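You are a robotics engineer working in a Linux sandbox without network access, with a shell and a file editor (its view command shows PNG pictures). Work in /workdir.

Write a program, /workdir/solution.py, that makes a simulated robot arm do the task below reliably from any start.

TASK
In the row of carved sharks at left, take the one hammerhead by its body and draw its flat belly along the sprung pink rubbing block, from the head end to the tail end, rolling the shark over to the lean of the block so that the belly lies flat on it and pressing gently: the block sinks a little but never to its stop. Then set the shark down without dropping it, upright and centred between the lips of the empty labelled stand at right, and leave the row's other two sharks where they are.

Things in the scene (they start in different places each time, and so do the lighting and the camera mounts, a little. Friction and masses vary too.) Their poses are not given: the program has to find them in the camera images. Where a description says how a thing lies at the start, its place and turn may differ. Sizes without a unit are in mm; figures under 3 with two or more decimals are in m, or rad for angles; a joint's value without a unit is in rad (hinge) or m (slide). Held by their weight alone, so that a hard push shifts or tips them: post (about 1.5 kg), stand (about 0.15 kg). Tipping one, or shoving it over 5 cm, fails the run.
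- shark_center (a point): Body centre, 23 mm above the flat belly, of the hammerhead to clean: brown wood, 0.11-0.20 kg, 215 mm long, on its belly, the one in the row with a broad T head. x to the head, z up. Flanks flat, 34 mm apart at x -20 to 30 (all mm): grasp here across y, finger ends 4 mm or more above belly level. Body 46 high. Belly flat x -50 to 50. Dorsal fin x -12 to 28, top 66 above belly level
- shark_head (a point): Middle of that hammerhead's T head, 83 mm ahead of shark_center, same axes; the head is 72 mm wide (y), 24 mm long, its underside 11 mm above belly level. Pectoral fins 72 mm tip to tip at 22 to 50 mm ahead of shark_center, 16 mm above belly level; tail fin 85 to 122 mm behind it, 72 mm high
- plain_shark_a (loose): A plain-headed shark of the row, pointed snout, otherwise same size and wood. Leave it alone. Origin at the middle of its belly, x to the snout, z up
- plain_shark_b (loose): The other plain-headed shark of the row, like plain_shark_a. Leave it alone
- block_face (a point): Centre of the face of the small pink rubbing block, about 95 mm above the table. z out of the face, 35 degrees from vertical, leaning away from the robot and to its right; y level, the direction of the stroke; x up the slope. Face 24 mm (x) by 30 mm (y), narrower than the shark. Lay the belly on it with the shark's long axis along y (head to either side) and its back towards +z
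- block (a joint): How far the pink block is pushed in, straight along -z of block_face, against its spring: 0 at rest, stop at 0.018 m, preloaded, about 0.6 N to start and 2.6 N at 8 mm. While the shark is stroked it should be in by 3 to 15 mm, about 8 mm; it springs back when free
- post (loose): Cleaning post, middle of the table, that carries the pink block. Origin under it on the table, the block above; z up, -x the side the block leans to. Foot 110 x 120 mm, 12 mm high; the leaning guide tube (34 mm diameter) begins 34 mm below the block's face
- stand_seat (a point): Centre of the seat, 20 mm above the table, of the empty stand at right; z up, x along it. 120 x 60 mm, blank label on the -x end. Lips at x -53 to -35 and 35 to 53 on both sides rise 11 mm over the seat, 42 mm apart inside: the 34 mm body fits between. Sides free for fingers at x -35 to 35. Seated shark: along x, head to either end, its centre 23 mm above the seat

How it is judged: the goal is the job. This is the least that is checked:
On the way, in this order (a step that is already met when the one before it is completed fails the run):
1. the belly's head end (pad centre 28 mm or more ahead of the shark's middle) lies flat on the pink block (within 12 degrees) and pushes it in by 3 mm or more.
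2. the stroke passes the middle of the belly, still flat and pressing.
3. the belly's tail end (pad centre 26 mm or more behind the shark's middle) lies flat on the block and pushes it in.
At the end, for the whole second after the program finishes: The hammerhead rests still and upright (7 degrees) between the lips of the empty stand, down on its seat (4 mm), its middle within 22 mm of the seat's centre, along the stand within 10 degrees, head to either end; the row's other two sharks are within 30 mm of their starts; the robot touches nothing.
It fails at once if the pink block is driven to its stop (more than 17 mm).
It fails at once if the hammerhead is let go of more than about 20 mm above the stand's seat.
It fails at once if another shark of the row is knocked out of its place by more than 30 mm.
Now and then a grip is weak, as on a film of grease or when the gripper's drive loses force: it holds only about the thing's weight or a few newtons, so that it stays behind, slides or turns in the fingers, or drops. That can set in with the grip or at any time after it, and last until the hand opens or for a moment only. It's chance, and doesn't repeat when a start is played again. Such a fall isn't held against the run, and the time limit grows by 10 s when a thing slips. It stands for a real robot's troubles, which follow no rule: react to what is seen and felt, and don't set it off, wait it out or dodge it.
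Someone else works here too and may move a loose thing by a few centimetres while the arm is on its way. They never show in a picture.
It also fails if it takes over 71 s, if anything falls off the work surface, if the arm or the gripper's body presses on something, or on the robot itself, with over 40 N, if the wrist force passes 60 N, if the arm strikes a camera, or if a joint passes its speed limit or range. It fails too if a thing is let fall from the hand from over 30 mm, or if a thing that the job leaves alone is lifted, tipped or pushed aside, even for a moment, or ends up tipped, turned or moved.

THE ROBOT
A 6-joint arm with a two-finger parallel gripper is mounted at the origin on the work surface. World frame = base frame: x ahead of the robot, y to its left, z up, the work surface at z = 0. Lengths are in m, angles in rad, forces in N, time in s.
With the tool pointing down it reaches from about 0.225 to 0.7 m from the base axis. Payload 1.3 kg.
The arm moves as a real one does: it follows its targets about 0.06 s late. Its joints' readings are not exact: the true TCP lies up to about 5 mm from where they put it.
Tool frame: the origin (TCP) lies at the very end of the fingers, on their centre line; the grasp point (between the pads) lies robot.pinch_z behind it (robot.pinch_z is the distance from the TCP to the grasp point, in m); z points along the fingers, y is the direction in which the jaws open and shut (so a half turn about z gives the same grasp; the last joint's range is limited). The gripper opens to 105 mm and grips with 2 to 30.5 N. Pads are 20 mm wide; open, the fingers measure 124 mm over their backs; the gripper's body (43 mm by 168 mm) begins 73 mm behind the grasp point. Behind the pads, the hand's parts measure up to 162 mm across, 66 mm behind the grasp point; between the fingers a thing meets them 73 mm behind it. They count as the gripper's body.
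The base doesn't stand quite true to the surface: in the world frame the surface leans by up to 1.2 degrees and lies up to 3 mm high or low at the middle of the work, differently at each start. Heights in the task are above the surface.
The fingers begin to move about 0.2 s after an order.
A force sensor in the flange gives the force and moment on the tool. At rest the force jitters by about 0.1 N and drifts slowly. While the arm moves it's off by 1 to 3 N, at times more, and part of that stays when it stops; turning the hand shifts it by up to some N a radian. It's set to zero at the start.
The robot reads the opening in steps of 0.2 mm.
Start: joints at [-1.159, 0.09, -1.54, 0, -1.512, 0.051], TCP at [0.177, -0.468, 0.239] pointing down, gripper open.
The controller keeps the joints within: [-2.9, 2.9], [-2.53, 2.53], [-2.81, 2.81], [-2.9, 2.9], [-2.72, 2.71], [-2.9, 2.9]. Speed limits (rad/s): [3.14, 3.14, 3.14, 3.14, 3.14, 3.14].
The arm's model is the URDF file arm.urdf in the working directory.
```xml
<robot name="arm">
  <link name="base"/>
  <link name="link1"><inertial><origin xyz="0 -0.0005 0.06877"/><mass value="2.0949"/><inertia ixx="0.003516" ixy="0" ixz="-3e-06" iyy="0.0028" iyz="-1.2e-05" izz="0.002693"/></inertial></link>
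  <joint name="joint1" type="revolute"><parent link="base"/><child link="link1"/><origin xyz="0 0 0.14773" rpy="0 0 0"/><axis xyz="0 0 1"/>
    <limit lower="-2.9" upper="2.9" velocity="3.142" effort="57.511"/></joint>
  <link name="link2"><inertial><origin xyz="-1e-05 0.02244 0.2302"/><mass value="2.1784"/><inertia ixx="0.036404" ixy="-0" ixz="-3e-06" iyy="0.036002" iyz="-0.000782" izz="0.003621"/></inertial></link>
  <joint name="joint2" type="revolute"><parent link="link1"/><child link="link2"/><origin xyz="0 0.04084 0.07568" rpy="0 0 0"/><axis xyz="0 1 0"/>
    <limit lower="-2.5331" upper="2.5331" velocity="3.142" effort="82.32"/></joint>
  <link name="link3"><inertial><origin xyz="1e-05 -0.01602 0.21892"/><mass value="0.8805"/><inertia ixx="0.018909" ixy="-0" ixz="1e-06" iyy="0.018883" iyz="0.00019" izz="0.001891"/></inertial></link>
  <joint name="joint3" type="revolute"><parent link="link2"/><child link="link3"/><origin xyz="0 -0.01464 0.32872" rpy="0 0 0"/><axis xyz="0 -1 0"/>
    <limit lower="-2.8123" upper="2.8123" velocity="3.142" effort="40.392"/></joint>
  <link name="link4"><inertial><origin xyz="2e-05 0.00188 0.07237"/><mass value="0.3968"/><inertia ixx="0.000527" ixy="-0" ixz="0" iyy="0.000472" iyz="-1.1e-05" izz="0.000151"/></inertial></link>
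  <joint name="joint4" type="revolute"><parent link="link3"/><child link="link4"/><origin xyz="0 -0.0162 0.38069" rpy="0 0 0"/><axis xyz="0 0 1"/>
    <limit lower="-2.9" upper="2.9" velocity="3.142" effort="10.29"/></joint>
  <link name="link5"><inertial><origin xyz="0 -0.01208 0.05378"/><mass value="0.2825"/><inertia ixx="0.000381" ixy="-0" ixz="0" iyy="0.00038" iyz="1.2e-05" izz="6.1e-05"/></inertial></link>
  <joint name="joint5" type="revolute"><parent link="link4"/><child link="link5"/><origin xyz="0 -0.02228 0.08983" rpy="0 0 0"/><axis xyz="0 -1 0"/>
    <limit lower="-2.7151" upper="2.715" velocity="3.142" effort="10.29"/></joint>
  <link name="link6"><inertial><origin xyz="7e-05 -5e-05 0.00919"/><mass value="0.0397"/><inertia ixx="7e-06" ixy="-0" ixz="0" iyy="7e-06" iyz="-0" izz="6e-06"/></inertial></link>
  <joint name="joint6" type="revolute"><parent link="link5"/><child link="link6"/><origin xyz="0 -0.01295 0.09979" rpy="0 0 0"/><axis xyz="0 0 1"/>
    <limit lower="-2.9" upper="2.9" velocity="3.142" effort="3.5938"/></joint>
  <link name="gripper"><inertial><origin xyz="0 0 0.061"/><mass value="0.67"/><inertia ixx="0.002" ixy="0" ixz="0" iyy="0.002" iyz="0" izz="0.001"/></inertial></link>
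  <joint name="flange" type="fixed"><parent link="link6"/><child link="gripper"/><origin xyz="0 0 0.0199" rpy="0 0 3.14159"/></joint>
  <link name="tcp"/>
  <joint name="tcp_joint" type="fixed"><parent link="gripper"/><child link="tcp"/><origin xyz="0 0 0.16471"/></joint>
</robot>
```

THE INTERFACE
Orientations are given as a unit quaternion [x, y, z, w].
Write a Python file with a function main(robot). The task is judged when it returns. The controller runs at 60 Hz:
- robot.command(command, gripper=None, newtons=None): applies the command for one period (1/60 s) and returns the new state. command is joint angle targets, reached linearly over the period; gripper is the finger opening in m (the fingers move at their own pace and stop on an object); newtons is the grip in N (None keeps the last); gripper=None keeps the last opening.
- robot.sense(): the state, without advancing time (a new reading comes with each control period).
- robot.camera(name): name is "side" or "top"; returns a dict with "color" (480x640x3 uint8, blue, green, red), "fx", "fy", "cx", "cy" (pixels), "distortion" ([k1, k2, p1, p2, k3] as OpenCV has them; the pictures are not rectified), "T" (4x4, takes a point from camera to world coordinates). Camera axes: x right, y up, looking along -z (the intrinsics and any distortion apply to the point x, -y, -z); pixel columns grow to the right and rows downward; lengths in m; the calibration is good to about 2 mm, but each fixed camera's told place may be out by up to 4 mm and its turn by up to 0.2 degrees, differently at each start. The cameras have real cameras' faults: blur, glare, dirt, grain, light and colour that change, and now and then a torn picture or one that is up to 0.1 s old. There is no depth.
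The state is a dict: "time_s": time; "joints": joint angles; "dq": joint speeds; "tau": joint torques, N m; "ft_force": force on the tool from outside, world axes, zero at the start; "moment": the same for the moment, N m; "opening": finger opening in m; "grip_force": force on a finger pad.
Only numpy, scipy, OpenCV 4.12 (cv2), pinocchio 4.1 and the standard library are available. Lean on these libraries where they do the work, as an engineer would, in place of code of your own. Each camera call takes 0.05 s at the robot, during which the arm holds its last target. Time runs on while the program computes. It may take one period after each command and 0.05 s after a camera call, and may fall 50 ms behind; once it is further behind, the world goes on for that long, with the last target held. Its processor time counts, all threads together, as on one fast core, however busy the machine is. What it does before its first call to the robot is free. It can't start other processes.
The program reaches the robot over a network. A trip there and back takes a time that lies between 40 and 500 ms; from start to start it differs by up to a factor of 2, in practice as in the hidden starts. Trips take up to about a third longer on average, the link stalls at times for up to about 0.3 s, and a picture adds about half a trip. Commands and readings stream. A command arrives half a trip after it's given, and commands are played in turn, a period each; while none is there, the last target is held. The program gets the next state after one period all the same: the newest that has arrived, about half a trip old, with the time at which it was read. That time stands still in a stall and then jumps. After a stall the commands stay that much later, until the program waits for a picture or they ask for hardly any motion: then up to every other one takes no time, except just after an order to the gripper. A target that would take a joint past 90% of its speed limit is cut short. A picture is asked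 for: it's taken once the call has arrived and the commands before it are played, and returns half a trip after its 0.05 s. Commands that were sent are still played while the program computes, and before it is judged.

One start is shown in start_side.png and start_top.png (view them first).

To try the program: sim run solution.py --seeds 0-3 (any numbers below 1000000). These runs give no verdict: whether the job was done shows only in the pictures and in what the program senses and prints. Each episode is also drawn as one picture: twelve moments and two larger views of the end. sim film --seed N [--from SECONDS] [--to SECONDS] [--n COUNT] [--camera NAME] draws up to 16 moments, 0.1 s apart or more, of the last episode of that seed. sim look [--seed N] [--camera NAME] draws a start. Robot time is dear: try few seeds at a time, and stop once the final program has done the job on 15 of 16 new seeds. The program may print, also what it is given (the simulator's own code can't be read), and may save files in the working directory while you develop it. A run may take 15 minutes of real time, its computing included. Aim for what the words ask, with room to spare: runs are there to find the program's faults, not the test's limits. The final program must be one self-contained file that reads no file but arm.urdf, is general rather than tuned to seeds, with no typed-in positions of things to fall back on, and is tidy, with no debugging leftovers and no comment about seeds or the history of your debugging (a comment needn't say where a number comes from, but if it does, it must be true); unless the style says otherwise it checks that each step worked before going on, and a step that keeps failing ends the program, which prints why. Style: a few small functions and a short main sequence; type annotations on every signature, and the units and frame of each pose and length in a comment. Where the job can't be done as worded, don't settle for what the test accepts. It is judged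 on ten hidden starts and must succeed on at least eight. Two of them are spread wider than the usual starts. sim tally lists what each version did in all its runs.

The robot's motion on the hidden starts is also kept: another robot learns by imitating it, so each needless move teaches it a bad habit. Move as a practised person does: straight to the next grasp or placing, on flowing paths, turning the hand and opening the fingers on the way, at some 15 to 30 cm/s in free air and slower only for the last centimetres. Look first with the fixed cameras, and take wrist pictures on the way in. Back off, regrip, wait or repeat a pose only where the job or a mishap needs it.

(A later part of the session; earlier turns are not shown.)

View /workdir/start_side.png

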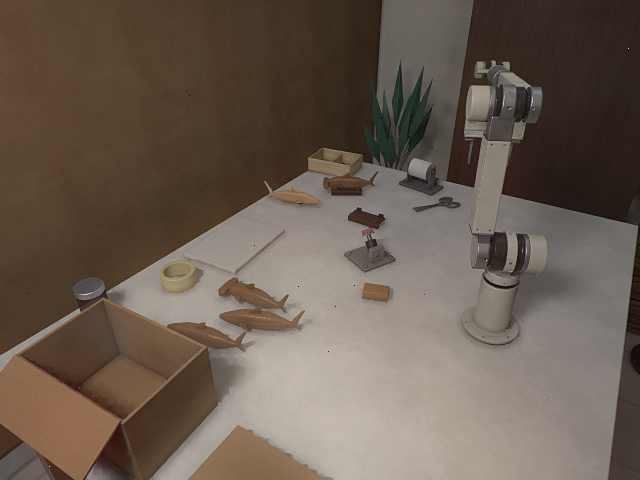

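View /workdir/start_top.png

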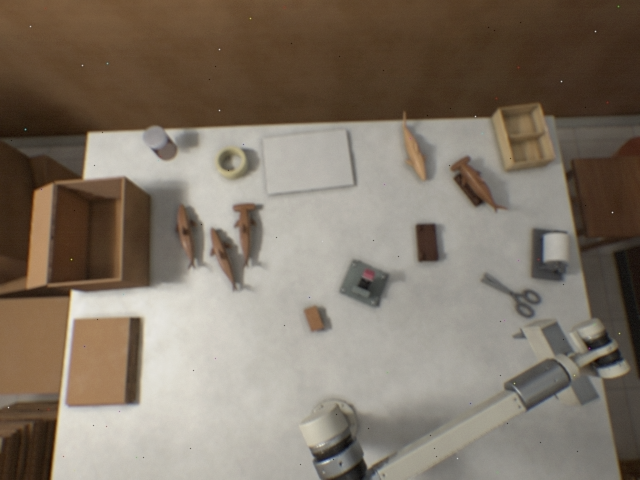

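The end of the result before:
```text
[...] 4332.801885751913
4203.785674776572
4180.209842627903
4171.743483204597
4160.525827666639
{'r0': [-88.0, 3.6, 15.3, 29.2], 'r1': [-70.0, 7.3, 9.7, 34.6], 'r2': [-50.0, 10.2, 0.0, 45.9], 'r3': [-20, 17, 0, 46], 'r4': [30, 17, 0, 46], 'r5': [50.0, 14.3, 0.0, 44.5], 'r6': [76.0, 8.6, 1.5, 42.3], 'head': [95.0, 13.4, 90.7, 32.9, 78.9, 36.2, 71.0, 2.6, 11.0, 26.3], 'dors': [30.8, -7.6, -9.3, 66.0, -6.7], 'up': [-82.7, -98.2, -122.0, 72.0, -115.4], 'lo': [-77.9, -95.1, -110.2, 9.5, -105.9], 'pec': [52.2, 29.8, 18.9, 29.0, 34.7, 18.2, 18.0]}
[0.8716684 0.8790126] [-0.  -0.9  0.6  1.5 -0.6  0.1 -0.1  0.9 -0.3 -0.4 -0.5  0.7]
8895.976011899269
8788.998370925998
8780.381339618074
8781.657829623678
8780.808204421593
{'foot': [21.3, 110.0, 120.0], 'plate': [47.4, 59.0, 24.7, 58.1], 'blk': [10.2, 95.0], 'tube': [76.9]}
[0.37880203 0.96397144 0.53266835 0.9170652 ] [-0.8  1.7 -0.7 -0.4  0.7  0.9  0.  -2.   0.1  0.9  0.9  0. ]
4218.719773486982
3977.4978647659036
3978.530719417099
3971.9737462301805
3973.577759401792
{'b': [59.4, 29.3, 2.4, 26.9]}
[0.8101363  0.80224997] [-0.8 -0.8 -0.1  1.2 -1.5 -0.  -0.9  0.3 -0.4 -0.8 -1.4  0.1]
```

```bash
cd /workdir; cat > dev/p1.py <<'E'
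"""Rub the hammerhead's belly along the sprung pink block, then seat it on the empty stand.

Units are m, rad, N and s; shape tables are in mm. A pose is a 4x4 matrix that takes points from
a thing's own frame to the world (base) frame, unless its comment names another frame.
Shark frame: origin at the middle of the belly, x to the head, z to the back.
Post and stand frames: origin on the table, under the block's face and the seat's centre.
"""
from collections import deque
from dataclasses import dataclass
from itertools import product
from typing import Any, Callable, Optional, Sequence

import cv2
import numpy as np
import pinocchio as pin
from numpy.typing import ArrayLike
from scipy.interpolate import BSpline
from scipy.ndimage import gaussian_filter1d
from scipy.optimize import approx_fprime, least_squares

Array = np.ndarray
Hulls = list[Array]  # convex pieces, each the n x 3 corner points in m
MM = 1e-3
PERIOD = 1 / 60  # s


class Mishap(Exception):
    """A step did not work."""


# ---------------------------------------------------------------- geometry

def pose(xyz: ArrayLike = (0, 0, 0), turn: ArrayLike = (0, 0, 0)) -> Array:
    """Pose from a shift (m) and a rotation vector (rad), both in the parent frame."""
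    return pin.SE3(pin.exp3(np.array(turn, float)), np.array(xyz, float)).homogeneous


def apply(frame: Array, points: Array) -> Array:
    """Points (n x 3, m) taken from `frame` to its parent frame."""
    return points @ frame[:3, :3].T + frame[:3, 3]


def raised(frame: Array, height: float) -> Array:
    """The pose moved by `height` (m) along world z."""
    return pose((0, 0, height)) @ frame


def offset(start: Array, end: Array) -> tuple[Array, Array]:
    """Shift (m) and rotation vector (rad) from one pose to another, in the first one's frame."""
    step = np.linalg.inv(start) @ end
    return step[:3, 3], pin.log3(step[:3, :3])


def facing(frame: Array, other: Array) -> Array:
    """`frame` or its half turn about z, whichever has its x nearer to the x of `other`."""
    return frame if frame[:3, 0] @ other[:3, 0] >= 0 else frame @ pose(turn=(0, 0, np.pi))


def box(x: Sequence[float], y: Sequence[float], z: Sequence[float]) -> Array:
    """Corners (m) of a box given by its bounds (mm)."""
    return np.array(list(product(x, y, z))) * MM


def rib(x: float, half_width: float, low: float, high: float) -> Array:
    """Points (m, shark frame) round a cross-section of the body given in mm."""
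    angle = np.linspace(0, 2 * np.pi, 12, endpoint=False)
    y, z = (np.sign(c) * abs(c) ** 0.7 for c in (np.cos(angle), np.sin(angle)))
    return np.c_[np.full(12, x), half_width * y, (low + high + (high - low) * z) / 2] * MM


def mirrored(points: ArrayLike) -> Array:
    """Points given in mm and their mirror images in y, in m."""
    return np.r_[points, np.multiply(points, (1, -1, 1))] * MM


# ---------------------------------------------------------------- what the things look like

def redness(image: Array) -> Array:
    """0 on the table and its shadows, 1 on brown wood."""
    return np.clip((image[..., 2] - image[..., 1]) / (image[..., 2] + image[..., 1] + 0.01) / 0.12, 0, 1)


def darkness(image: Array) -> Array:
    """0 on the table, 1 on small things half as bright as their surroundings."""
    table = cv2.morphologyEx(cv2.blur(image[..., 1], (3, 3)), cv2.MORPH_CLOSE, np.ones((61, 61)))
    return np.clip((0.8 - image[..., 1] / (table + 0.01)) / 0.3, 0, 1)


def pinkness(image: Array) -> Array:
    """0 on grey and on brown, 1 on the block."""
    blue, green, red = cv2.split(image)
    return np.clip(np.minimum(red - green, 3 * (blue - green) + 0.1) / 0.2, 0, 1)


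@dataclass
class Part:
    """A piece of one colour."""
    hulls: Hulls  # in the thing's frame
    cue: str  # the map in View.cues that it stands out in
    mix: Array  # rows of blue, green, red weights that show its outline


BROWN = np.float32([[-0.5, -0.5, 1], [0.04, 0.04, 0.04]])
DARK = np.float32([[-0.5, -0.5, 1], [0.12, 0.12, 0.12]])
PINK = np.float32([[0.45, -1.95, 1.5]])
FACE = pose((0, 0, 0.095), (0, -np.radians(35), 0))  # the block's face at rest, post frame
SEAT = pose((0, 0, 0.020))  # the seat, stand frame

RIBS = [rib(*r) for r in ((-88, 3.6, 15.3, 29.2), (-70, 7.3, 9.7, 34.6), (-50, 10.2, 0, 45.9), (-20, 17, 0, 46),
                          (30, 17, 0, 46), (50, 14.3, 0, 44.5), (76, 8.6, 1.5, 42.3))]
SHARK = [Part([
    np.vstack(RIBS[:2]), np.vstack(RIBS[1:]),
    mirrored([(x, y, z) for x, y in ((95, 13.4), (90.7, 33), (79, 36), (71, 3)) for z in (11, 26.3)]),  # head
    mirrored([(31, 3, 44), (-7.6, 3, 44), (-9.3, 1.5, 66), (-6.7, 1.5, 66)]),  # dorsal fin
    mirrored([(-82.7, 3, 28), (-98.2, 3, 28), (-122, 1.5, 72), (-115.4, 1.5, 72)]),  # upper tail fin
    mirrored([(-78, 3, 28), (-95, 3, 28), (-110, 1.5, 9.5), (-106, 1.5, 9.5)]),  # lower tail fin
    *np.split(mirrored([(52, 14, 18), (30, 14, 18), (19, 35, 18), (29, 35, 18)]), 2),  # pectoral fins
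], "wood", BROWN)]
HEAD_TIPS = mirrored([(84, 27, 20)])  # m, shark frame: wood on a hammerhead, air on a plain shark
TUBE = apply(FACE, np.array([(17 * np.cos(a), 17 * np.sin(a), z)
                             for a in np.arange(12) * np.pi / 6 for z in (-34, -77)]) * MM)
POST = [Part([box((-33.7, 76.3), (-60, 60), (0, 12)), box((47, 59), (-25, 25), (12, 58)), TUBE], "grey", DARK),
        Part([apply(FACE, box((-12, 12), (-15, 15), (-10, 0)))], "pink", PINK)]
STAND = [Part([box((-59.4, 59.4), (-29.3, 29.3), (2, 20))]
              + [box((35 * i, 53 * i), (21 * j, 27 * j), (20, 31)) for i in (1, -1) for j in (1, -1)],
              "dark wood", DARK)]


def solid(thing: list[Part], frame: Array) -> Hulls:
    """A thing's pieces in the world frame."""
    return [apply(frame, hull) for part in thing for hull in part.hulls]


# ---------------------------------------------------------------- seeing

def blurred(image: Array, sigma: float) -> Array:
    """Gaussian blur; `sigma` in pixels."""
    return cv2.GaussianBlur(image, (0, 0), sigma).reshape(image.shape)


def filled(outlines: list[Array], size: ArrayLike, detail: int = 4) -> Array:
    """How much of each pixel of a (width, height) image the convex pieces (pixels) cover."""
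    image = np.zeros((size[1] * detail, size[0] * detail), np.uint8)
    for points in outlines:
        fixed = (((points + 0.5) * detail - 0.5) * 16).round().astype(np.int32)
        cv2.fillConvexPoly(image, cv2.convexHull(fixed), 255, shift=4)
    return cv2.resize(image, tuple(size), interpolation=cv2.INTER_AREA).astype(np.float32) / 255


class View:
    """One picture with its calibration, in colours scaled so that the table is (1, 1, 1)."""
    LENS = {"top": (1.4, 0.002), "side": (0.5, 0.0)}  # blur (pixels), colour fringe (share of the radius)

    def __init__(self, name: str, shot: dict[str, Any]) -> None:
        self.blur, fringe = self.LENS[name]
        self.eye = shot["T"][:3, 3]  # m, world
        self.from_world = np.diag([1, -1, -1, 1]) @ np.linalg.inv(shot["T"])  # to OpenCV's camera frame
        self.matrix = np.array([[shot["fx"], 0, shot["cx"]], [0, shot["fy"], shot["cy"]], [0, 0, 1]])
        self.distortion = np.array(shot["distortion"], float)
        image = shot["color"].astype(np.float32)
        table = np.mgrid[0.15:0.65:20j, -0.4:0.4:30j, 0:1].reshape(3, -1).T  # m, world
        channels = cv2.split(image / np.maximum(np.median(self.sample(image, table), axis=0), 1))
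        self.image = cv2.merge([
            cv2.warpAffine(channel, cv2.getRotationMatrix2D((319.5, 239.5), 0, zoom), (640, 480),
                           flags=cv2.INTER_CUBIC, borderMode=cv2.BORDER_REPLICATE) if zoom != 1 else channel
            for channel, zoom in zip(channels, (1 + fringe, 1, 1 - fringe))])
        red, dark = redness(self.image), darkness(self.image)
        self.cues = {"wood": red, "dark wood": red * dark, "grey": (1 - red) * dark, "pink": pinkness(self.image)}

    def project(self, points: Array) -> Array:
        """Pixels of world points (n x 3, m)."""
        zero = np.zeros(3)
        return cv2.projectPoints(apply(self.from_world, points), zero, zero, self.matrix, self.distortion)[0][:, 0]

    def sample(self, image: Array, points: Array) -> Array:
        """The values of `image` where world points (n x 3, m) appear."""
        return cv2.remap(image, np.float32(self.project(points))[None], None, cv2.INTER_LINEAR)[0]

    def cover(self, hulls: Hulls, corner: ArrayLike, size: ArrayLike, detail: int = 4) -> Array:
        """Silhouette of world-frame pieces in the window at `corner` (pixels)."""
        return filled([self.project(hull) - corner for hull in hulls], size, detail)


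class Outline:
    """The pixels along a part's outline in one view. They are explained as a blend of an inner and
    an outer colour that both vary along the outline, so that shading and shadows do not count."""

    def __init__(self, view: View, part: Part, frame: Array, hidden: Hulls, softness: float) -> None:
        self.view, self.part, self.blur = view, part, np.hypot(view.blur, softness)
        pixels, margin = view.project(np.vstack(solid([part], frame))), 5 + 3 * softness
        self.corner = np.clip(pixels.min(0) - margin, 0, (630, 470)).astype(int)
        end = np.clip(pixels.max(0) + margin + 1, self.corner + 10, (640, 480)).astype(int)
        self.size = end - self.corner
        seen = cv2.dilate(view.cover(hidden, self.corner, self.size, 1), np.ones((3, 3))) == 0
        disc = cv2.getStructuringElement(cv2.MORPH_ELLIPSE, (2 * int(1.5 + 1.6 * self.blur) + 1,) * 2)
        band = cv2.morphologyEx(np.uint8(self.cover(frame) > 0.3), cv2.MORPH_GRADIENT, disc) > 0
        self.band, self.seen = band & seen, np.float32(seen)[..., None]
        self.window = (2 * int(2.5 + 2.5 * self.blur) + 1,) * 2
        self.count = cv2.blur(self.seen, self.window)[..., None] + 1e-4
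        image = view.image[self.corner[1]:end[1], self.corner[0]:end[0]] @ part.mix.T
        self.image = blurred(image * self.seen, softness) / (blurred(self.seen, softness) + 1e-4)
        self.level = self.local_mean(self.image)
        self.contrast = (self.image - self.level)[self.band].ravel()

    def cover(self, frame: Array) -> Array:
        """The part's silhouette with the thing at `frame`."""
        return self.view.cover(solid([self.part], frame), self.corner, self.size)

    def local_mean(self, image: Array) -> Array:
        """Mean over the unhidden pixels around each pixel."""
        return cv2.blur(image * self.seen, self.window).reshape(image.shape) / self.count

    def misfit(self, frame: Array) -> Array:
        """What is left of the contrast with the thing at `frame`."""
        cover = blurred(self.cover(frame), self.blur)[..., None]
        mean = self.local_mean(cover)
        gain = ((self.local_mean(cover * self.image) - mean * self.level)
                / (self.local_mean(cover ** 2) - mean ** 2 + 0.002))
        return self.contrast - (gain * (cover - mean))[self.band].ravel()


@dataclass
class Sighting:
    """Where the two cameras put a thing."""
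    frame: Array  # world pose
    gap: float = 0.0  # m by which the cameras' rays to it miss each other
    quality: float = 0.0  # share of the contrast along the outline that the pose explains


# How far a fit may stray from its guess: x, y, z (m) and roll, pitch, yaw (rad) in the thing's frame, gap (m).
UNKNOWN = np.array([0.02, 0.02, 0.008, 0, 0, 0.25, 0.006])
ON_TABLE = np.array([0.02, 0.02, 0, 0, 0, 0.25, 0])
IN_HAND = np.array([0.01, 0.004, 0.01, 0, 0.2, 0, 0.0005])
STEP = np.array([MM, MM, MM, 0.02, 0.012, 0.012, MM])  # each moves an outline by about 1 mm


def fit(views: list[View], thing: list[Part], guess: Sighting, spread: Array, hidden: Hulls) -> Sighting:
    """Refine a guess by matching the thing's outline in both views, leaving out what `hidden` covers."""
    free = spread > 0
    across = np.cross(*[view.eye - guess.frame[:3, 3] for view in views])
    across /= np.linalg.norm(across)

    def unpack(steps: Array) -> tuple[Sighting, list[Array]]:
        change = np.zeros(7)
        change[free] = steps * STEP[free]
        found = Sighting(guess.frame @ pose(change[:3], change[3:6]), guess.gap + change[6])
        return found, [pose(side * found.gap * across) @ found.frame for side in (0.5, -0.5) for _ in thing]

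    def misfit(steps: Array) -> Array:
        return np.concatenate([outline.misfit(frame) for outline, frame in zip(outlines, unpack(steps)[1])])

    def cost(steps: Array) -> Array:
        return np.r_[misfit(steps) / 0.03, steps * STEP[free] / spread[free]]

    best = np.zeros(free.sum())
    for softness in (2.0, 0.5):
        outlines = [Outline(view, part, frame, hidden, softness)
                    for (view, part), frame in zip(product(views, thing), unpack(best)[1])]
        best = best + least_squares(lambda x: cost(best + x), 0 * best, lambda x: approx_fprime(best + x, cost, 0.7),
                                    loss="soft_l1", x_scale=6.0, ftol=3e-3, max_nfev=7).x
    found = unpack(best)[0]
    contrast = sum(np.sum(outline.contrast ** 2) for outline in outlines)
    found.quality = float((contrast - np.sum(misfit(best) ** 2)) / (contrast + 0.02))
    return found


def search(views: list[View], thing: list[Part], around: Array, reach: float, turns: Array, hidden: Hulls,
           count: int = 1) -> list[Array]:
    """Rough world poses of a thing, best first: `around` shifted by up to `reach` (m) in world x and y and
    turned about world z by one of `turns` (rad), such that its parts stand out most from what is round them."""
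    cell, half = 0.004, 38  # m per cell of the level maps; cells from a template's middle to its edge
    size = 2 * (int(reach / cell) + half) + 1
    frames = [pose(around[:3, 3], (0, 0, turn)) @ pose(-around[:3, 3]) @ around for turn in turns]
    scores = 0
    for part in thing:
        level = np.vstack(solid([part], around))[:, 2].mean()
        ticks = ((np.arange(40) + 0.5) / 40 - 0.5) * size * cell
        grid = np.stack(np.meshgrid(around[0, 3] + ticks, around[1, 3] + ticks, level), -1).reshape(-1, 3)
        sums = np.zeros((len(turns), 4, size - 2 * half, size - 2 * half), np.float32)
        for view in views:
            pixels = cv2.resize(np.float32(view.project(grid)).reshape(40, 40, 2), (size, size))
            seen = cv2.remap(1 - view.cover(hidden, (0, 0), (640, 480), 1), pixels, None, cv2.INTER_LINEAR)
            cue = seen * cv2.remap(view.cues[part.cue], pixels, None, cv2.INTER_LINEAR)
            for total, frame in zip(sums, frames):
                rays = [hull - view.eye for hull in solid([part], frame)]
                flat = [view.eye + ray * (level - view.eye[2]) / ray[:, 2:] - around[:3, 3] for ray in rays]
                inside = filled([points[:, :2] / cell + half for points in flat], (2 * half + 1,) * 2)
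                ring = cv2.dilate(inside, np.ones((9, 9))) - inside
                total += [cv2.matchTemplate(a, b, cv2.TM_CCORR) for b in (inside, ring) for a in (cue, seen)]
        scores = scores + sums[:, 0] / (sums[:, 1] + 0.2 * inside.sum()) - sums[:, 2] / (sums[:, 3] + 1)
    best, found = scores.max(0), []
    for _ in range(count):
        column, row = cv2.minMaxLoc(best)[3]
        shift = (np.array([column, row]) - len(best) // 2) * cell
        found.append(pose((*shift, 0)) @ frames[scores[:, row, column].argmax()])
        cv2.circle(best, (column, row), 13, -9, -1)
    return found
E
cat > dev/p2.py <<'E'


def head_score(views: list[View], shark: Sighting) -> float:
    """Near 1 if both tips of a T head are there, near 0 on a plain shark."""
    return float(np.mean([view.sample(view.cues["wood"], apply(shark.frame, HEAD_TIPS)).min() for view in views]))
E
cat dev/p1.py dev/p2.py > solution.py; cd dev; cat > t3.py <<'E'
import sys; sys.path.insert(0,'..')
from solution import *
import pickle,time
cv2.setNumThreads(1)
def sh(f): return f'{np.round(f.frame[:3,3]*1e3,1)} {np.degrees(np.arctan2(f.frame[1,0],f.frame[0,0])):.1f} g{f.gap*1e3:.1f} q{f.quality:.2f}'
for i in range(12):
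  d=pickle.load(open(f'data/seed{i}.pkl','rb'))
  for k in (0,2):
    t=time.process_time(); V=[View(*x) for x in d[k:k+2]]; t1=time.process_time()
    P=fit(V,POST,Sighting(search(V,POST,pose((.48,0,0),(0,0,np.pi)),.3,np.radians(np.arange(-75,15,10)),[])[0]),UNKNOWN,[])
    h=solid(POST,P.frame)
    B=fit(V,STAND,Sighting(search(V,STAND,pose((.48,-.3,0)),.3,np.radians(np.arange(-90,90,12)),h)[0]),UNKNOWN,h)
    S=[fit(V,SHARK,Sighting(T),UNKNOWN,[]) for T in search(V,SHARK,pose((.48,.27,0)),.3,np.radians(np.arange(-50,51,10)),[],3)]
    if k==0: print(i,[(round(s.quality,2),round(head_score(V,s),2)) for s in S],round(t1-t,3),round(time.process_time()-t,2))
    print('  ',sh(max(S,key=lambda s:s.quality+head_score(V,s))),'|',sh(P),'|',sh(B))
E
OMP_NUM_THREADS=1 OPENBLAS_NUM_THREADS=1 python3 t3.py
```

```text
0 [(0.67, 0.0), (0.83, 0.98), (0.72, 0.0)] 0.053 0.55
   [497.1 413.1   6.3] -11.0 g-7.3 q0.83 | [465.5 -25.8  -5. ] 161.8 g-3.7 q0.77 | [ 621.5 -284.7  -10.1] -15.7 g-6.6 q0.82
   [497.1 413.1   6.6] -11.0 g-7.5 q0.83 | [465.3 -25.3  -4.5] 162.1 g-4.0 q0.77 | [ 621.4 -284.8   -9.9] -16.0 g-6.7 q0.83
1 [(0.8, 0.99), (0.69, 0.0), (-0.19, 0.95)] 0.021 0.44
   [429.3 365.2   6.5] 10.7 g1.8 q0.80 | [451.5   8.    3.9] 132.4 g-0.4 q0.70 | [ 583.9 -333.6    1.3] 9.2 g1.1 q0.81
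   [429.3 365.1   6.5] 10.6 g1.1 q0.81 | [450.9   8.    4.5] 133.1 g0.1 q0.70 | [ 583.9 -333.3    1.5] 9.8 g2.4 q0.81
2 [(0.89, 1.0), (0.67, 0.01), (0.6, 0.05)] 0.023 0.47
   [530.  220.3   3.7] -9.5 g0.8 q0.89 | [ 574.6 -163.5   -4.7] 165.4 g1.0 q0.85 | [ 459.  -400.7  -10.1] -5.4 g2.5 q0.83
   [530.2 220.3   3.7] -9.4 g0.5 q0.90 | [ 573.8 -163.1   -3.8] 164.4 g1.0 q0.84 | [ 459.  -400.2   -9.8] -5.6 g3.2 q0.81
3 [(0.78, 0.9), (0.65, 0.0), (0.41, 0.02)] 0.018 0.43
   [515.  302.2   0.9] 1.4 g1.0 q0.78 | [5.362e+02 3.030e+01 1.000e-01] 136.9 g1.6 q0.74 | [ 525.5 -194.9   -2.1] -17.5 g0.4 q0.82
   [514.8 302.3   1.1] 1.4 g1.3 q0.78 | [ 5.362e+02  3.030e+01 -1.000e-01] 137.0 g2.2 q0.74 | [ 525.6 -194.9   -2. ] -17.4 g0.5 q0.81
4 [(0.85, 0.83), (0.68, 0.04), (0.51, 0.04)] 0.02 0.48
   [571.6 239.5   1.4] -9.3 g-1.9 q0.85 | [538.8 -21.2   0. ] 166.5 g-1.5 q0.80 | [ 520.  -369.8    0.6] 7.5 g-0.1 q0.83
   [571.  239.4   2.1] -9.6 g-1.8 q0.85 | [ 5.389e+02 -2.120e+01  2.000e-01] 167.0 g-2.2 q0.81 | [ 5.202e+02 -3.700e+02  4.000e-01] 7.9 g0.0 q0.84
5 [(0.82, 0.75), (0.64, 0.0), (0.62, 0.0)] 0.02 0.47
   [475.8 366.1   4.7] -4.8 g1.1 q0.82 | [545.8  36.4  -3.9] 142.3 g1.8 q0.73 | [ 482.  -225.    -8.7] 2.3 g3.3 q0.73
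   [475.8 365.8   5.1] -4.8 g1.7 q0.83 | [545.6  36.4  -3.2] 143.1 g1.7 q0.77 | [ 481.7 -224.6   -8.3] 2.3 g4.4 q0.74
6 [(0.89, 1.0), (0.77, 0.02), (0.72, 0.03)] 0.019 0.49
   [529.1 392.5   5.7] -2.8 g3.8 q0.89 | [ 579.9 -111.2    4.7] 134.9 g2.2 q0.74 | [ 6.336e+02 -2.850e+02 -6.000e-01] -12.9 g-0.2 q0.75
   [528.8 392.5   5.9] -3.0 g4.1 q0.88 | [ 579.7 -110.6    5.1] 135.1 g2.5 q0.75 | [ 6.338e+02 -2.849e+02 -6.000e-01] -12.8 g0.2 q0.73
7 [(0.82, 0.98), (0.64, 0.0), (0.65, 0.01)] 0.02 0.52
   [525.5 378.3   7.2] -6.2 g1.6 q0.82 | [600.1 -91.6  -2.4] 165.3 g2.3 q0.83 | [ 563.4 -276.7   -6.9] -10.0 g1.5 q0.83
   [525.5 378.2   7.3] -6.3 g1.7 q0.81 | [600.2 -91.7  -2.4] 165.1 g1.9 q0.84 | [ 563.4 -276.8   -7. ] -9.9 g1.5 q0.82
8 [(0.89, 0.97), (0.68, 0.01), (0.76, 0.11)] 0.02 0.48
   [522.6 217.8   2. ] 6.5 g-0.8 q0.89 | [ 483.4 -131.7    2.9] 136.5 g-1.0 q0.80 | [ 547.4 -404.8    1.1] 14.7 g-0.8 q0.85
   [522.5 217.9   2.1] 6.6 g-0.6 q0.89 | [ 483.8 -131.7    2.8] 137.0 g-1.1 q0.80 | [ 547.4 -404.7    1. ] 14.8 g-0.6 q0.85
9 [(0.84, 0.83), (0.63, 0.0), (0.61, 0.01)] 0.02 0.56
   [542.1 320.8 -11.7] 6.9 g-3.5 q0.84 | [612.2 -16.5 -13.1] 156.1 g-2.8 q0.82 | [ 418.5 -224.6  -11.8] 10.5 g0.5 q0.76
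   [542.2 320.7 -11.8] 6.9 g-3.8 q0.84 | [612.6 -17.6 -13.8] 156.1 g-2.8 q0.82 | [ 418.7 -224.6  -11.8] 10.1 g0.6 q0.76
10 [(0.67, 0.01), (0.86, 0.96), (0.64, 0.01)] 0.021 0.47
   [507.8 380.3  -0.7] -7.8 g-0.6 q0.86 | [534.4  41.7  -5.4] 132.3 g0.4 q0.73 | [ 431.9 -262.7   -9.4] -9.1 g0.9 q0.83
   [507.7 380.4  -0.6] -7.7 g-0.9 q0.86 | [534.5  41.6  -5.4] 132.1 g-0.0 q0.74 | [ 431.9 -263.    -9.5] -8.8 g0.7 q0.83
11 [(0.58, 0.0), (0.82, 0.72), (-0.03, 0.57)] 0.02 0.48
   [377.  245.4  -0.8] -10.8 g8.8 q0.82 | [ 425.2 -204.2    0.8] 154.4 g7.2 q0.78 | [ 464.3 -328.1   -1.3] 17.2 g8.9 q0.80
   [ 3.773e+02  2.457e+02 -1.000e-01] -10.9 g8.0 q0.80 | [ 4.255e+02 -2.046e+02  3.000e-01] 153.5 g7.5 q0.79 | [ 464.1 -328.1   -1.2] 16.8 g9.1 q0.77
```

```bash
cd /workdir; cat > dev/p2.py <<'E'


def head_score(views: list[View], shark: Sighting) -> float:
    """Near 1 if both tips of a T head are there, near 0 on a plain shark."""
    return float(np.mean([view.sample(view.cues["wood"], apply(shark.frame, HEAD_TIPS)).min() for view in views]))


@dataclass
class Scene:
    """Where the things were last seen."""
    shark: Sighting
    post: Sighting
    stand: Sighting


MIN_QUALITY = 0.4


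def survey(views: list[View], hidden: Hulls) -> Scene:
    """Search the left of the table for the hammerhead, the middle for the post, the right for the stand."""
    def find(thing: list[Part], y: float, degrees: range, count: int) -> list[Sighting]:
        guesses = search(views, thing, pose((0.48, y, 0)), 0.3, np.radians(degrees), hidden, count)
        found = [fit(views, thing, Sighting(guess), UNKNOWN, hidden) for guess in guesses]
        return [sighting for sighting in found if sighting.quality > MIN_QUALITY]

    def best(name: str, found: list[Sighting]) -> Sighting:
        if not found:
            raise Mishap(f"cannot find the {name}")
        return max(found, key=lambda sighting: sighting.quality)

    sharks = find(SHARK, 0.27, range(-50, 51, 10), 3)
    shark = best("hammerhead", [each for each in sharks if head_score(views, each) > 0.35])
    post = best("post", find(POST, 0.0, range(95, 200, 10), 1))
    hidden = hidden + solid(POST, post.frame)
    return Scene(shark, post, best("empty stand", find(STAND, -0.3, range(-90, 90, 12), 2)))


def find_again(views: list[View], thing: list[Part], last: Sighting, hidden: Hulls, name: str) -> Sighting:
    """A thing on the table that may have been moved. If it has not, the earlier, clearer sighting is kept."""
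    guess = search(views, thing, last.frame, 0.08, np.radians(range(-30, 31, 10)), hidden)[0]
    found = fit(views, thing, Sighting(guess, last.gap), ON_TABLE, hidden)
    shift, turn = offset(last.frame, found.frame)
    print("  again", name, np.round(shift / MM, 1), np.round(np.degrees(turn), 1), round(found.quality, 2))
    if found.quality < MIN_QUALITY:
        raise Mishap(f"lost sight of the {name}")
    return found if np.linalg.norm(shift) > 0.004 or abs(turn[2]) > 0.06 else last


# ---------------------------------------------------------------- moving

class Arm:
    """Smooth tool motions and what the arm senses."""
    SPEED, TURN_RATE, ACCELERATION = 0.28, 1.1, 0.7  # m/s, rad/s, m/s^2

    def __init__(self, robot: Any) -> None:
        self.robot = robot
        self.model = pin.buildModelFromUrdf("arm.urdf")
        self.data = self.model.createData()
        self.tcp_id = self.model.getFrameId("tcp")
        self.state = robot.sense()
        self.forces = deque([self.state["ft_force"]], maxlen=6)  # N, world axes
        self.target = np.array(self.state["joints"])  # rad

    def tcp(self, joints: Optional[Array] = None) -> Array:
        """World pose of the TCP at `joints`, by default the ones last commanded."""
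        pin.framesForwardKinematics(self.model, self.data, self.target if joints is None else joints)
        return self.data.oMf[self.tcp_id].homogeneous

    def solve(self, goal: Array, joints: Array) -> Array:
        """Joints near `joints` that put the TCP at the world pose `goal`."""
        for _ in range(20):
            error = np.concatenate(offset(self.tcp(joints), goal))
            if np.linalg.norm(error) < 2e-5 and np.all(abs(joints) < self.model.upperPositionLimit - 0.03):
                return joints
            jacobian = pin.computeFrameJacobian(self.model, self.data, joints, self.tcp_id)
            joints = joints + np.linalg.solve(jacobian.T @ jacobian + 1e-6 * np.eye(6), jacobian.T @ error)
        raise Mishap("the path is out of reach")

    def body(self) -> Hulls:
        """World-frame pieces that enclose the arm and hand as they stand."""
        tcp, gap = self.tcp(), self.state["opening"] / 2 / MM
        hand = [box((-25, 25), (-87, 87), (-165, -74))]
        hand += [box((-12, 12), (side * gap, side * (gap + 12)), (-80, 2)) for side in (1, -1)]
        ball = np.array([p for p in product((-1, 0, 1), repeat=3) if any(p)])
        ball = 0.05 * ball / np.linalg.norm(ball, axis=1, keepdims=True)
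        joints = [self.data.oMi[i].translation + ball for i in range(2, 7)]
        return [apply(tcp, hull) for hull in hand] + [np.r_[a, b] for a, b in zip(joints, joints[1:])]

    def step(self, opening: Optional[float] = None, newtons: Optional[float] = None) -> None:
        """Send the target for one period."""
        self.state = self.robot.command(self.target, opening, newtons)
        self.forces.append(self.state["ft_force"])

    def force(self) -> Array:
        """Force on the tool (N, world axes) over the last tenth of a second."""
        return np.mean(self.forces, axis=0)

    def settle(self) -> None:
        """Hold until the readings, which come late, show the arm at rest on its target."""
        still = set()
        for _ in range(60):
            self.step()
            if np.max(abs(self.state["dq"])) < 0.015 and np.max(abs(self.state["joints"] - self.target)) < 0.005:
                still.add(self.state["time_s"])
            if len(still) >= self.forces.maxlen:
                return

    def grip(self, opening: float, newtons: Optional[float] = None) -> None:
        """Order the fingers to `opening` (m) and wait until they have moved and stopped."""
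        before, openings = self.state["opening"], {}
        self.step(opening, newtons)
        for _ in range(120):
            self.step()
            openings[self.state["time_s"]] = self.state["opening"]
            if abs(self.state["opening"] - before) > 0.003 and np.ptp(list(openings.values())[-6:]) < 0.0005:
                return

    def look(self) -> list[View]:
        """A picture from each camera."""
        shots = {name: self.robot.camera(name) for name in View.LENS}
        self.state = self.robot.sense()
        return [View(name, shot) for name, shot in shots.items()]

    def plan(self, route: list[Array], speed: float, landing: float) -> list[Array]:
        """Joint targets, one a period, along a spline that is drawn towards the TCP's world poses in `route`
        and ends on the last, at up to `speed` (m/s) and at `landing` (m/s) for the last centimetre."""
        start = self.tcp()
        points = [np.r_[frame[:3, 3], offset(start, frame)[1]] for frame in [start, *route]]
        degree = min(len(route), 3)
        knots = np.pad(np.linspace(0, 1, len(points) - degree + 1), degree, "edge")
        path = BSpline(knots, points, degree)(np.linspace(0, 1, 300))
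        shifts, turns = np.linalg.norm(np.diff(path, axis=0).reshape(-1, 2, 3), axis=2).T
        steps = np.maximum(shifts, turns * self.SPEED / self.TURN_RATE) + 1e-9
        gone = np.cumsum(steps) - steps / 2
        left = steps.sum() - gone
        room = np.minimum.reduce([gone, left, landing ** 2 / (2 * self.ACCELERATION) + np.maximum(left - 0.01, 0)])
        times = np.r_[0, np.cumsum(steps / np.minimum(speed, np.sqrt(2 * self.ACCELERATION * room)))]
        ticks = np.arange(-3 * PERIOD, times[-1] + 6 * PERIOD, PERIOD)
        samples = np.array([np.interp(ticks, times, column) for column in path.T]).T
        targets = [self.target]
        for sample in gaussian_filter1d(samples, 2.0, axis=0, mode="nearest"):
            targets.append(self.solve(pose(sample[:3] - start[:3, 3]) @ start @ pose(turn=sample[3:]), targets[-1]))
        return targets[1:]

    def move(self, route: list[Array], speed: float = SPEED, landing: float = SPEED,
             until: Callable[[], bool] = lambda: False) -> bool:
        """Follow a route (see `plan`); True if `until` cut it short, in which case the arm brakes along it."""
        targets = self.plan(route, speed, landing)
        for index, self.target in enumerate(targets):
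            self.step()
            if until():
                for ahead in index + np.cumsum(np.linspace(0.9, 0, 10)):
                    self.target = np.array([np.interp(ahead, range(len(targets)), q) for q in np.transpose(targets)])
                    self.step()
                return True
        return False
E
cat > dev/p3.py <<'E'


GRASP = pose((0.002, 0, 0.013), (0, np.pi, 0))

def inhand(arm, views, grasp, gap, hidden):
    g = arm.tcp() @ np.linalg.inv(grasp)
    s = fit(views, SHARK, Sighting(g, gap), IN_HAND, hidden)
    a, b = offset(g, s.frame); print('  inhand', np.round(a/MM,1), np.round(np.degrees(b),1), round(s.quality,2))
    return np.linalg.inv(s.frame) @ arm.tcp()

def main(robot):
    cv2.setNumThreads(1)
    arm = Arm(robot)
    def P(n): print(n, round(arm.state['time_s'],2), np.round(arm.force(),2), np.round(arm.state['moment'],3), arm.state['opening'], round(arm.state['grip_force'],1))
    sc = survey(arm.look(), arm.body()); P('survey')
    for s in (sc.shark, sc.post, sc.stand): print(np.round(s.frame[:3,3]/MM,1), round(s.gap/MM,1))
    arm.step(0.056)
    g = sc.shark.frame @ GRASP
    arm.move([raised(g, 0.19), raised(g, 0.08)])
    sc.shark = find_again(arm.look(), SHARK, sc.shark, arm.body(), 'shark')
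    g = sc.shark.frame @ GRASP
    arm.move([raised(g, 0.06), raised(g, 0.04), g], landing=0.06); arm.settle(); P('down')
    arm.grip(0, 28); P('grip')
    face = sc.post.frame @ FACE
    belly = facing(face @ pose(turn=(0,0,np.pi/2)), sc.shark.frame)
    grasp = GRASP
    at = lambda x, z: belly @ pose((-x,0,z)) @ grasp
    arm.move([raised(g, .1), raised(g, .17), raised(at(.038,.04),.04), at(.038,.025)]); 
    V = arm.look(); arm.settle(); P('hover')
    find_again(V, POST, sc.post, arm.body()+solid(SHARK, arm.tcp()@np.linalg.inv(grasp)), 'post')
    grasp = inhand(arm, V, grasp, sc.post.gap, arm.body()+solid(POST[1:], sc.post.frame)+solid(STAND, sc.stand.frame))
    arm.settle(); P('hover'); f0 = arm.force()
    arm.move([at(.038,.01), at(.038,-.007)], speed=.06, landing=.025); arm.settle(); P('pressed'); print(belly[:3,:3].T@(arm.force()-f0))
    arm.look(); arm.settle(); P('pressed')
    arm.move([at(-.038,-.007)], speed=.04); arm.settle(); P('stroked'); print(belly[:3,:3].T@(arm.force()-f0))
    arm.look()
    arm.move([at(-.038,.025)], speed=.06); arm.settle(); P('off'); print(belly[:3,:3].T@(arm.force()-f0))
    seat = facing(sc.stand.frame @ SEAT, sc.shark.frame)
    arm.move([raised(at(-.038,.04),.04), raised(seat@grasp,.16), raised(seat@grasp,.11), raised(seat@grasp,.045)])
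    V = arm.look(); arm.settle(); P('hover')
    find_again(V, STAND, sc.stand, arm.body()+solid(POST, sc.post.frame)+solid(SHARK, arm.tcp()@np.linalg.inv(grasp)), 'stand')
    grasp = inhand(arm, V, grasp, sc.stand.gap, arm.body()+solid(POST[1:], sc.post.frame)+solid(STAND, sc.stand.frame))
    f0=arm.force()
    arm.move([raised(seat@grasp,.025), raised(seat@grasp,.005)], speed=.08, landing=.03); P('near')
    print(arm.move([raised(seat@grasp,-.005)], speed=.006, until=lambda: arm.state['ft_force'][2]-f0[2]>4)); P('touch'); print(offset(seat@grasp, arm.tcp())[0]/MM, offset(seat@grasp, arm.tcp(arm.state['joints']))[0]/MM)
    arm.settle(); P('seated')
    arm.grip(.056); P('open')
    arm.move([raised(arm.tcp(),.1)])
    V=arm.look(); s=fit(V,SHARK,Sighting(seat,sc.stand.gap),UNKNOWN,arm.body()); a,b=offset(seat,s.frame); print(a/MM,np.degrees(b),s.quality)
E
cat > dev/rec.py <<'E'


import pickle as _pk
_main = main
class _Rec:
    def __init__(s, r): s.r=r; s.log=[]; s.pics=[]; s.pinch_z=r.pinch_z
    def sense(s): return s.r.sense()
    def command(s,q,g=None,n=None):
        st=s.r.command(q,g,n); s.log.append((np.array(q),g,st)); return st
    def camera(s,n):
        c=s.r.camera(n); s.pics.append((n,c,len(s.log),s.r.sense())); return c
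def main(robot):
    r=_Rec(robot)
    try: _main(r)
    finally:
        i=f'{abs(r.pics[0][1]["T"][0,3])*1e7:.0f}'; print('id',i); _pk.dump((r.log,r.pics),open(f'/workdir/dev/data/r{i}.pkl','wb'))
E
cat > dev/go.sh <<'E'
cd /workdir; cat dev/p1.py dev/p2.py dev/p3.py > solution.py; cat solution.py dev/rec.py > dev/recorded.py
sim run dev/recorded.py --seeds $1 | tee dev/last.txt
awk '/^seed/{s=$2; sub(":","",s)} /^ *id /{print "mv dev/data/r"$2".pkl dev/data/run"s".pkl"}' dev/last.txt | sh
E
cat dev/p1.py dev/p2.py dev/p3.py > solution.py; python3 -c "
from solution import *
class R:
    def sense(s): return dict(joints=np.array([-1.159, 0.09, -1.54, 0, -1.512, 0.051]),ft_force=np.zeros(3))
print(Arm(R()).tcp().round(2))"
```

```text
[[ 0.35 -0.94 -0.    0.18]
 [-0.94 -0.35  0.   -0.47]
 [-0.    0.   -1.    0.24]
 [ 0.    0.    0.    1.  ]]
```

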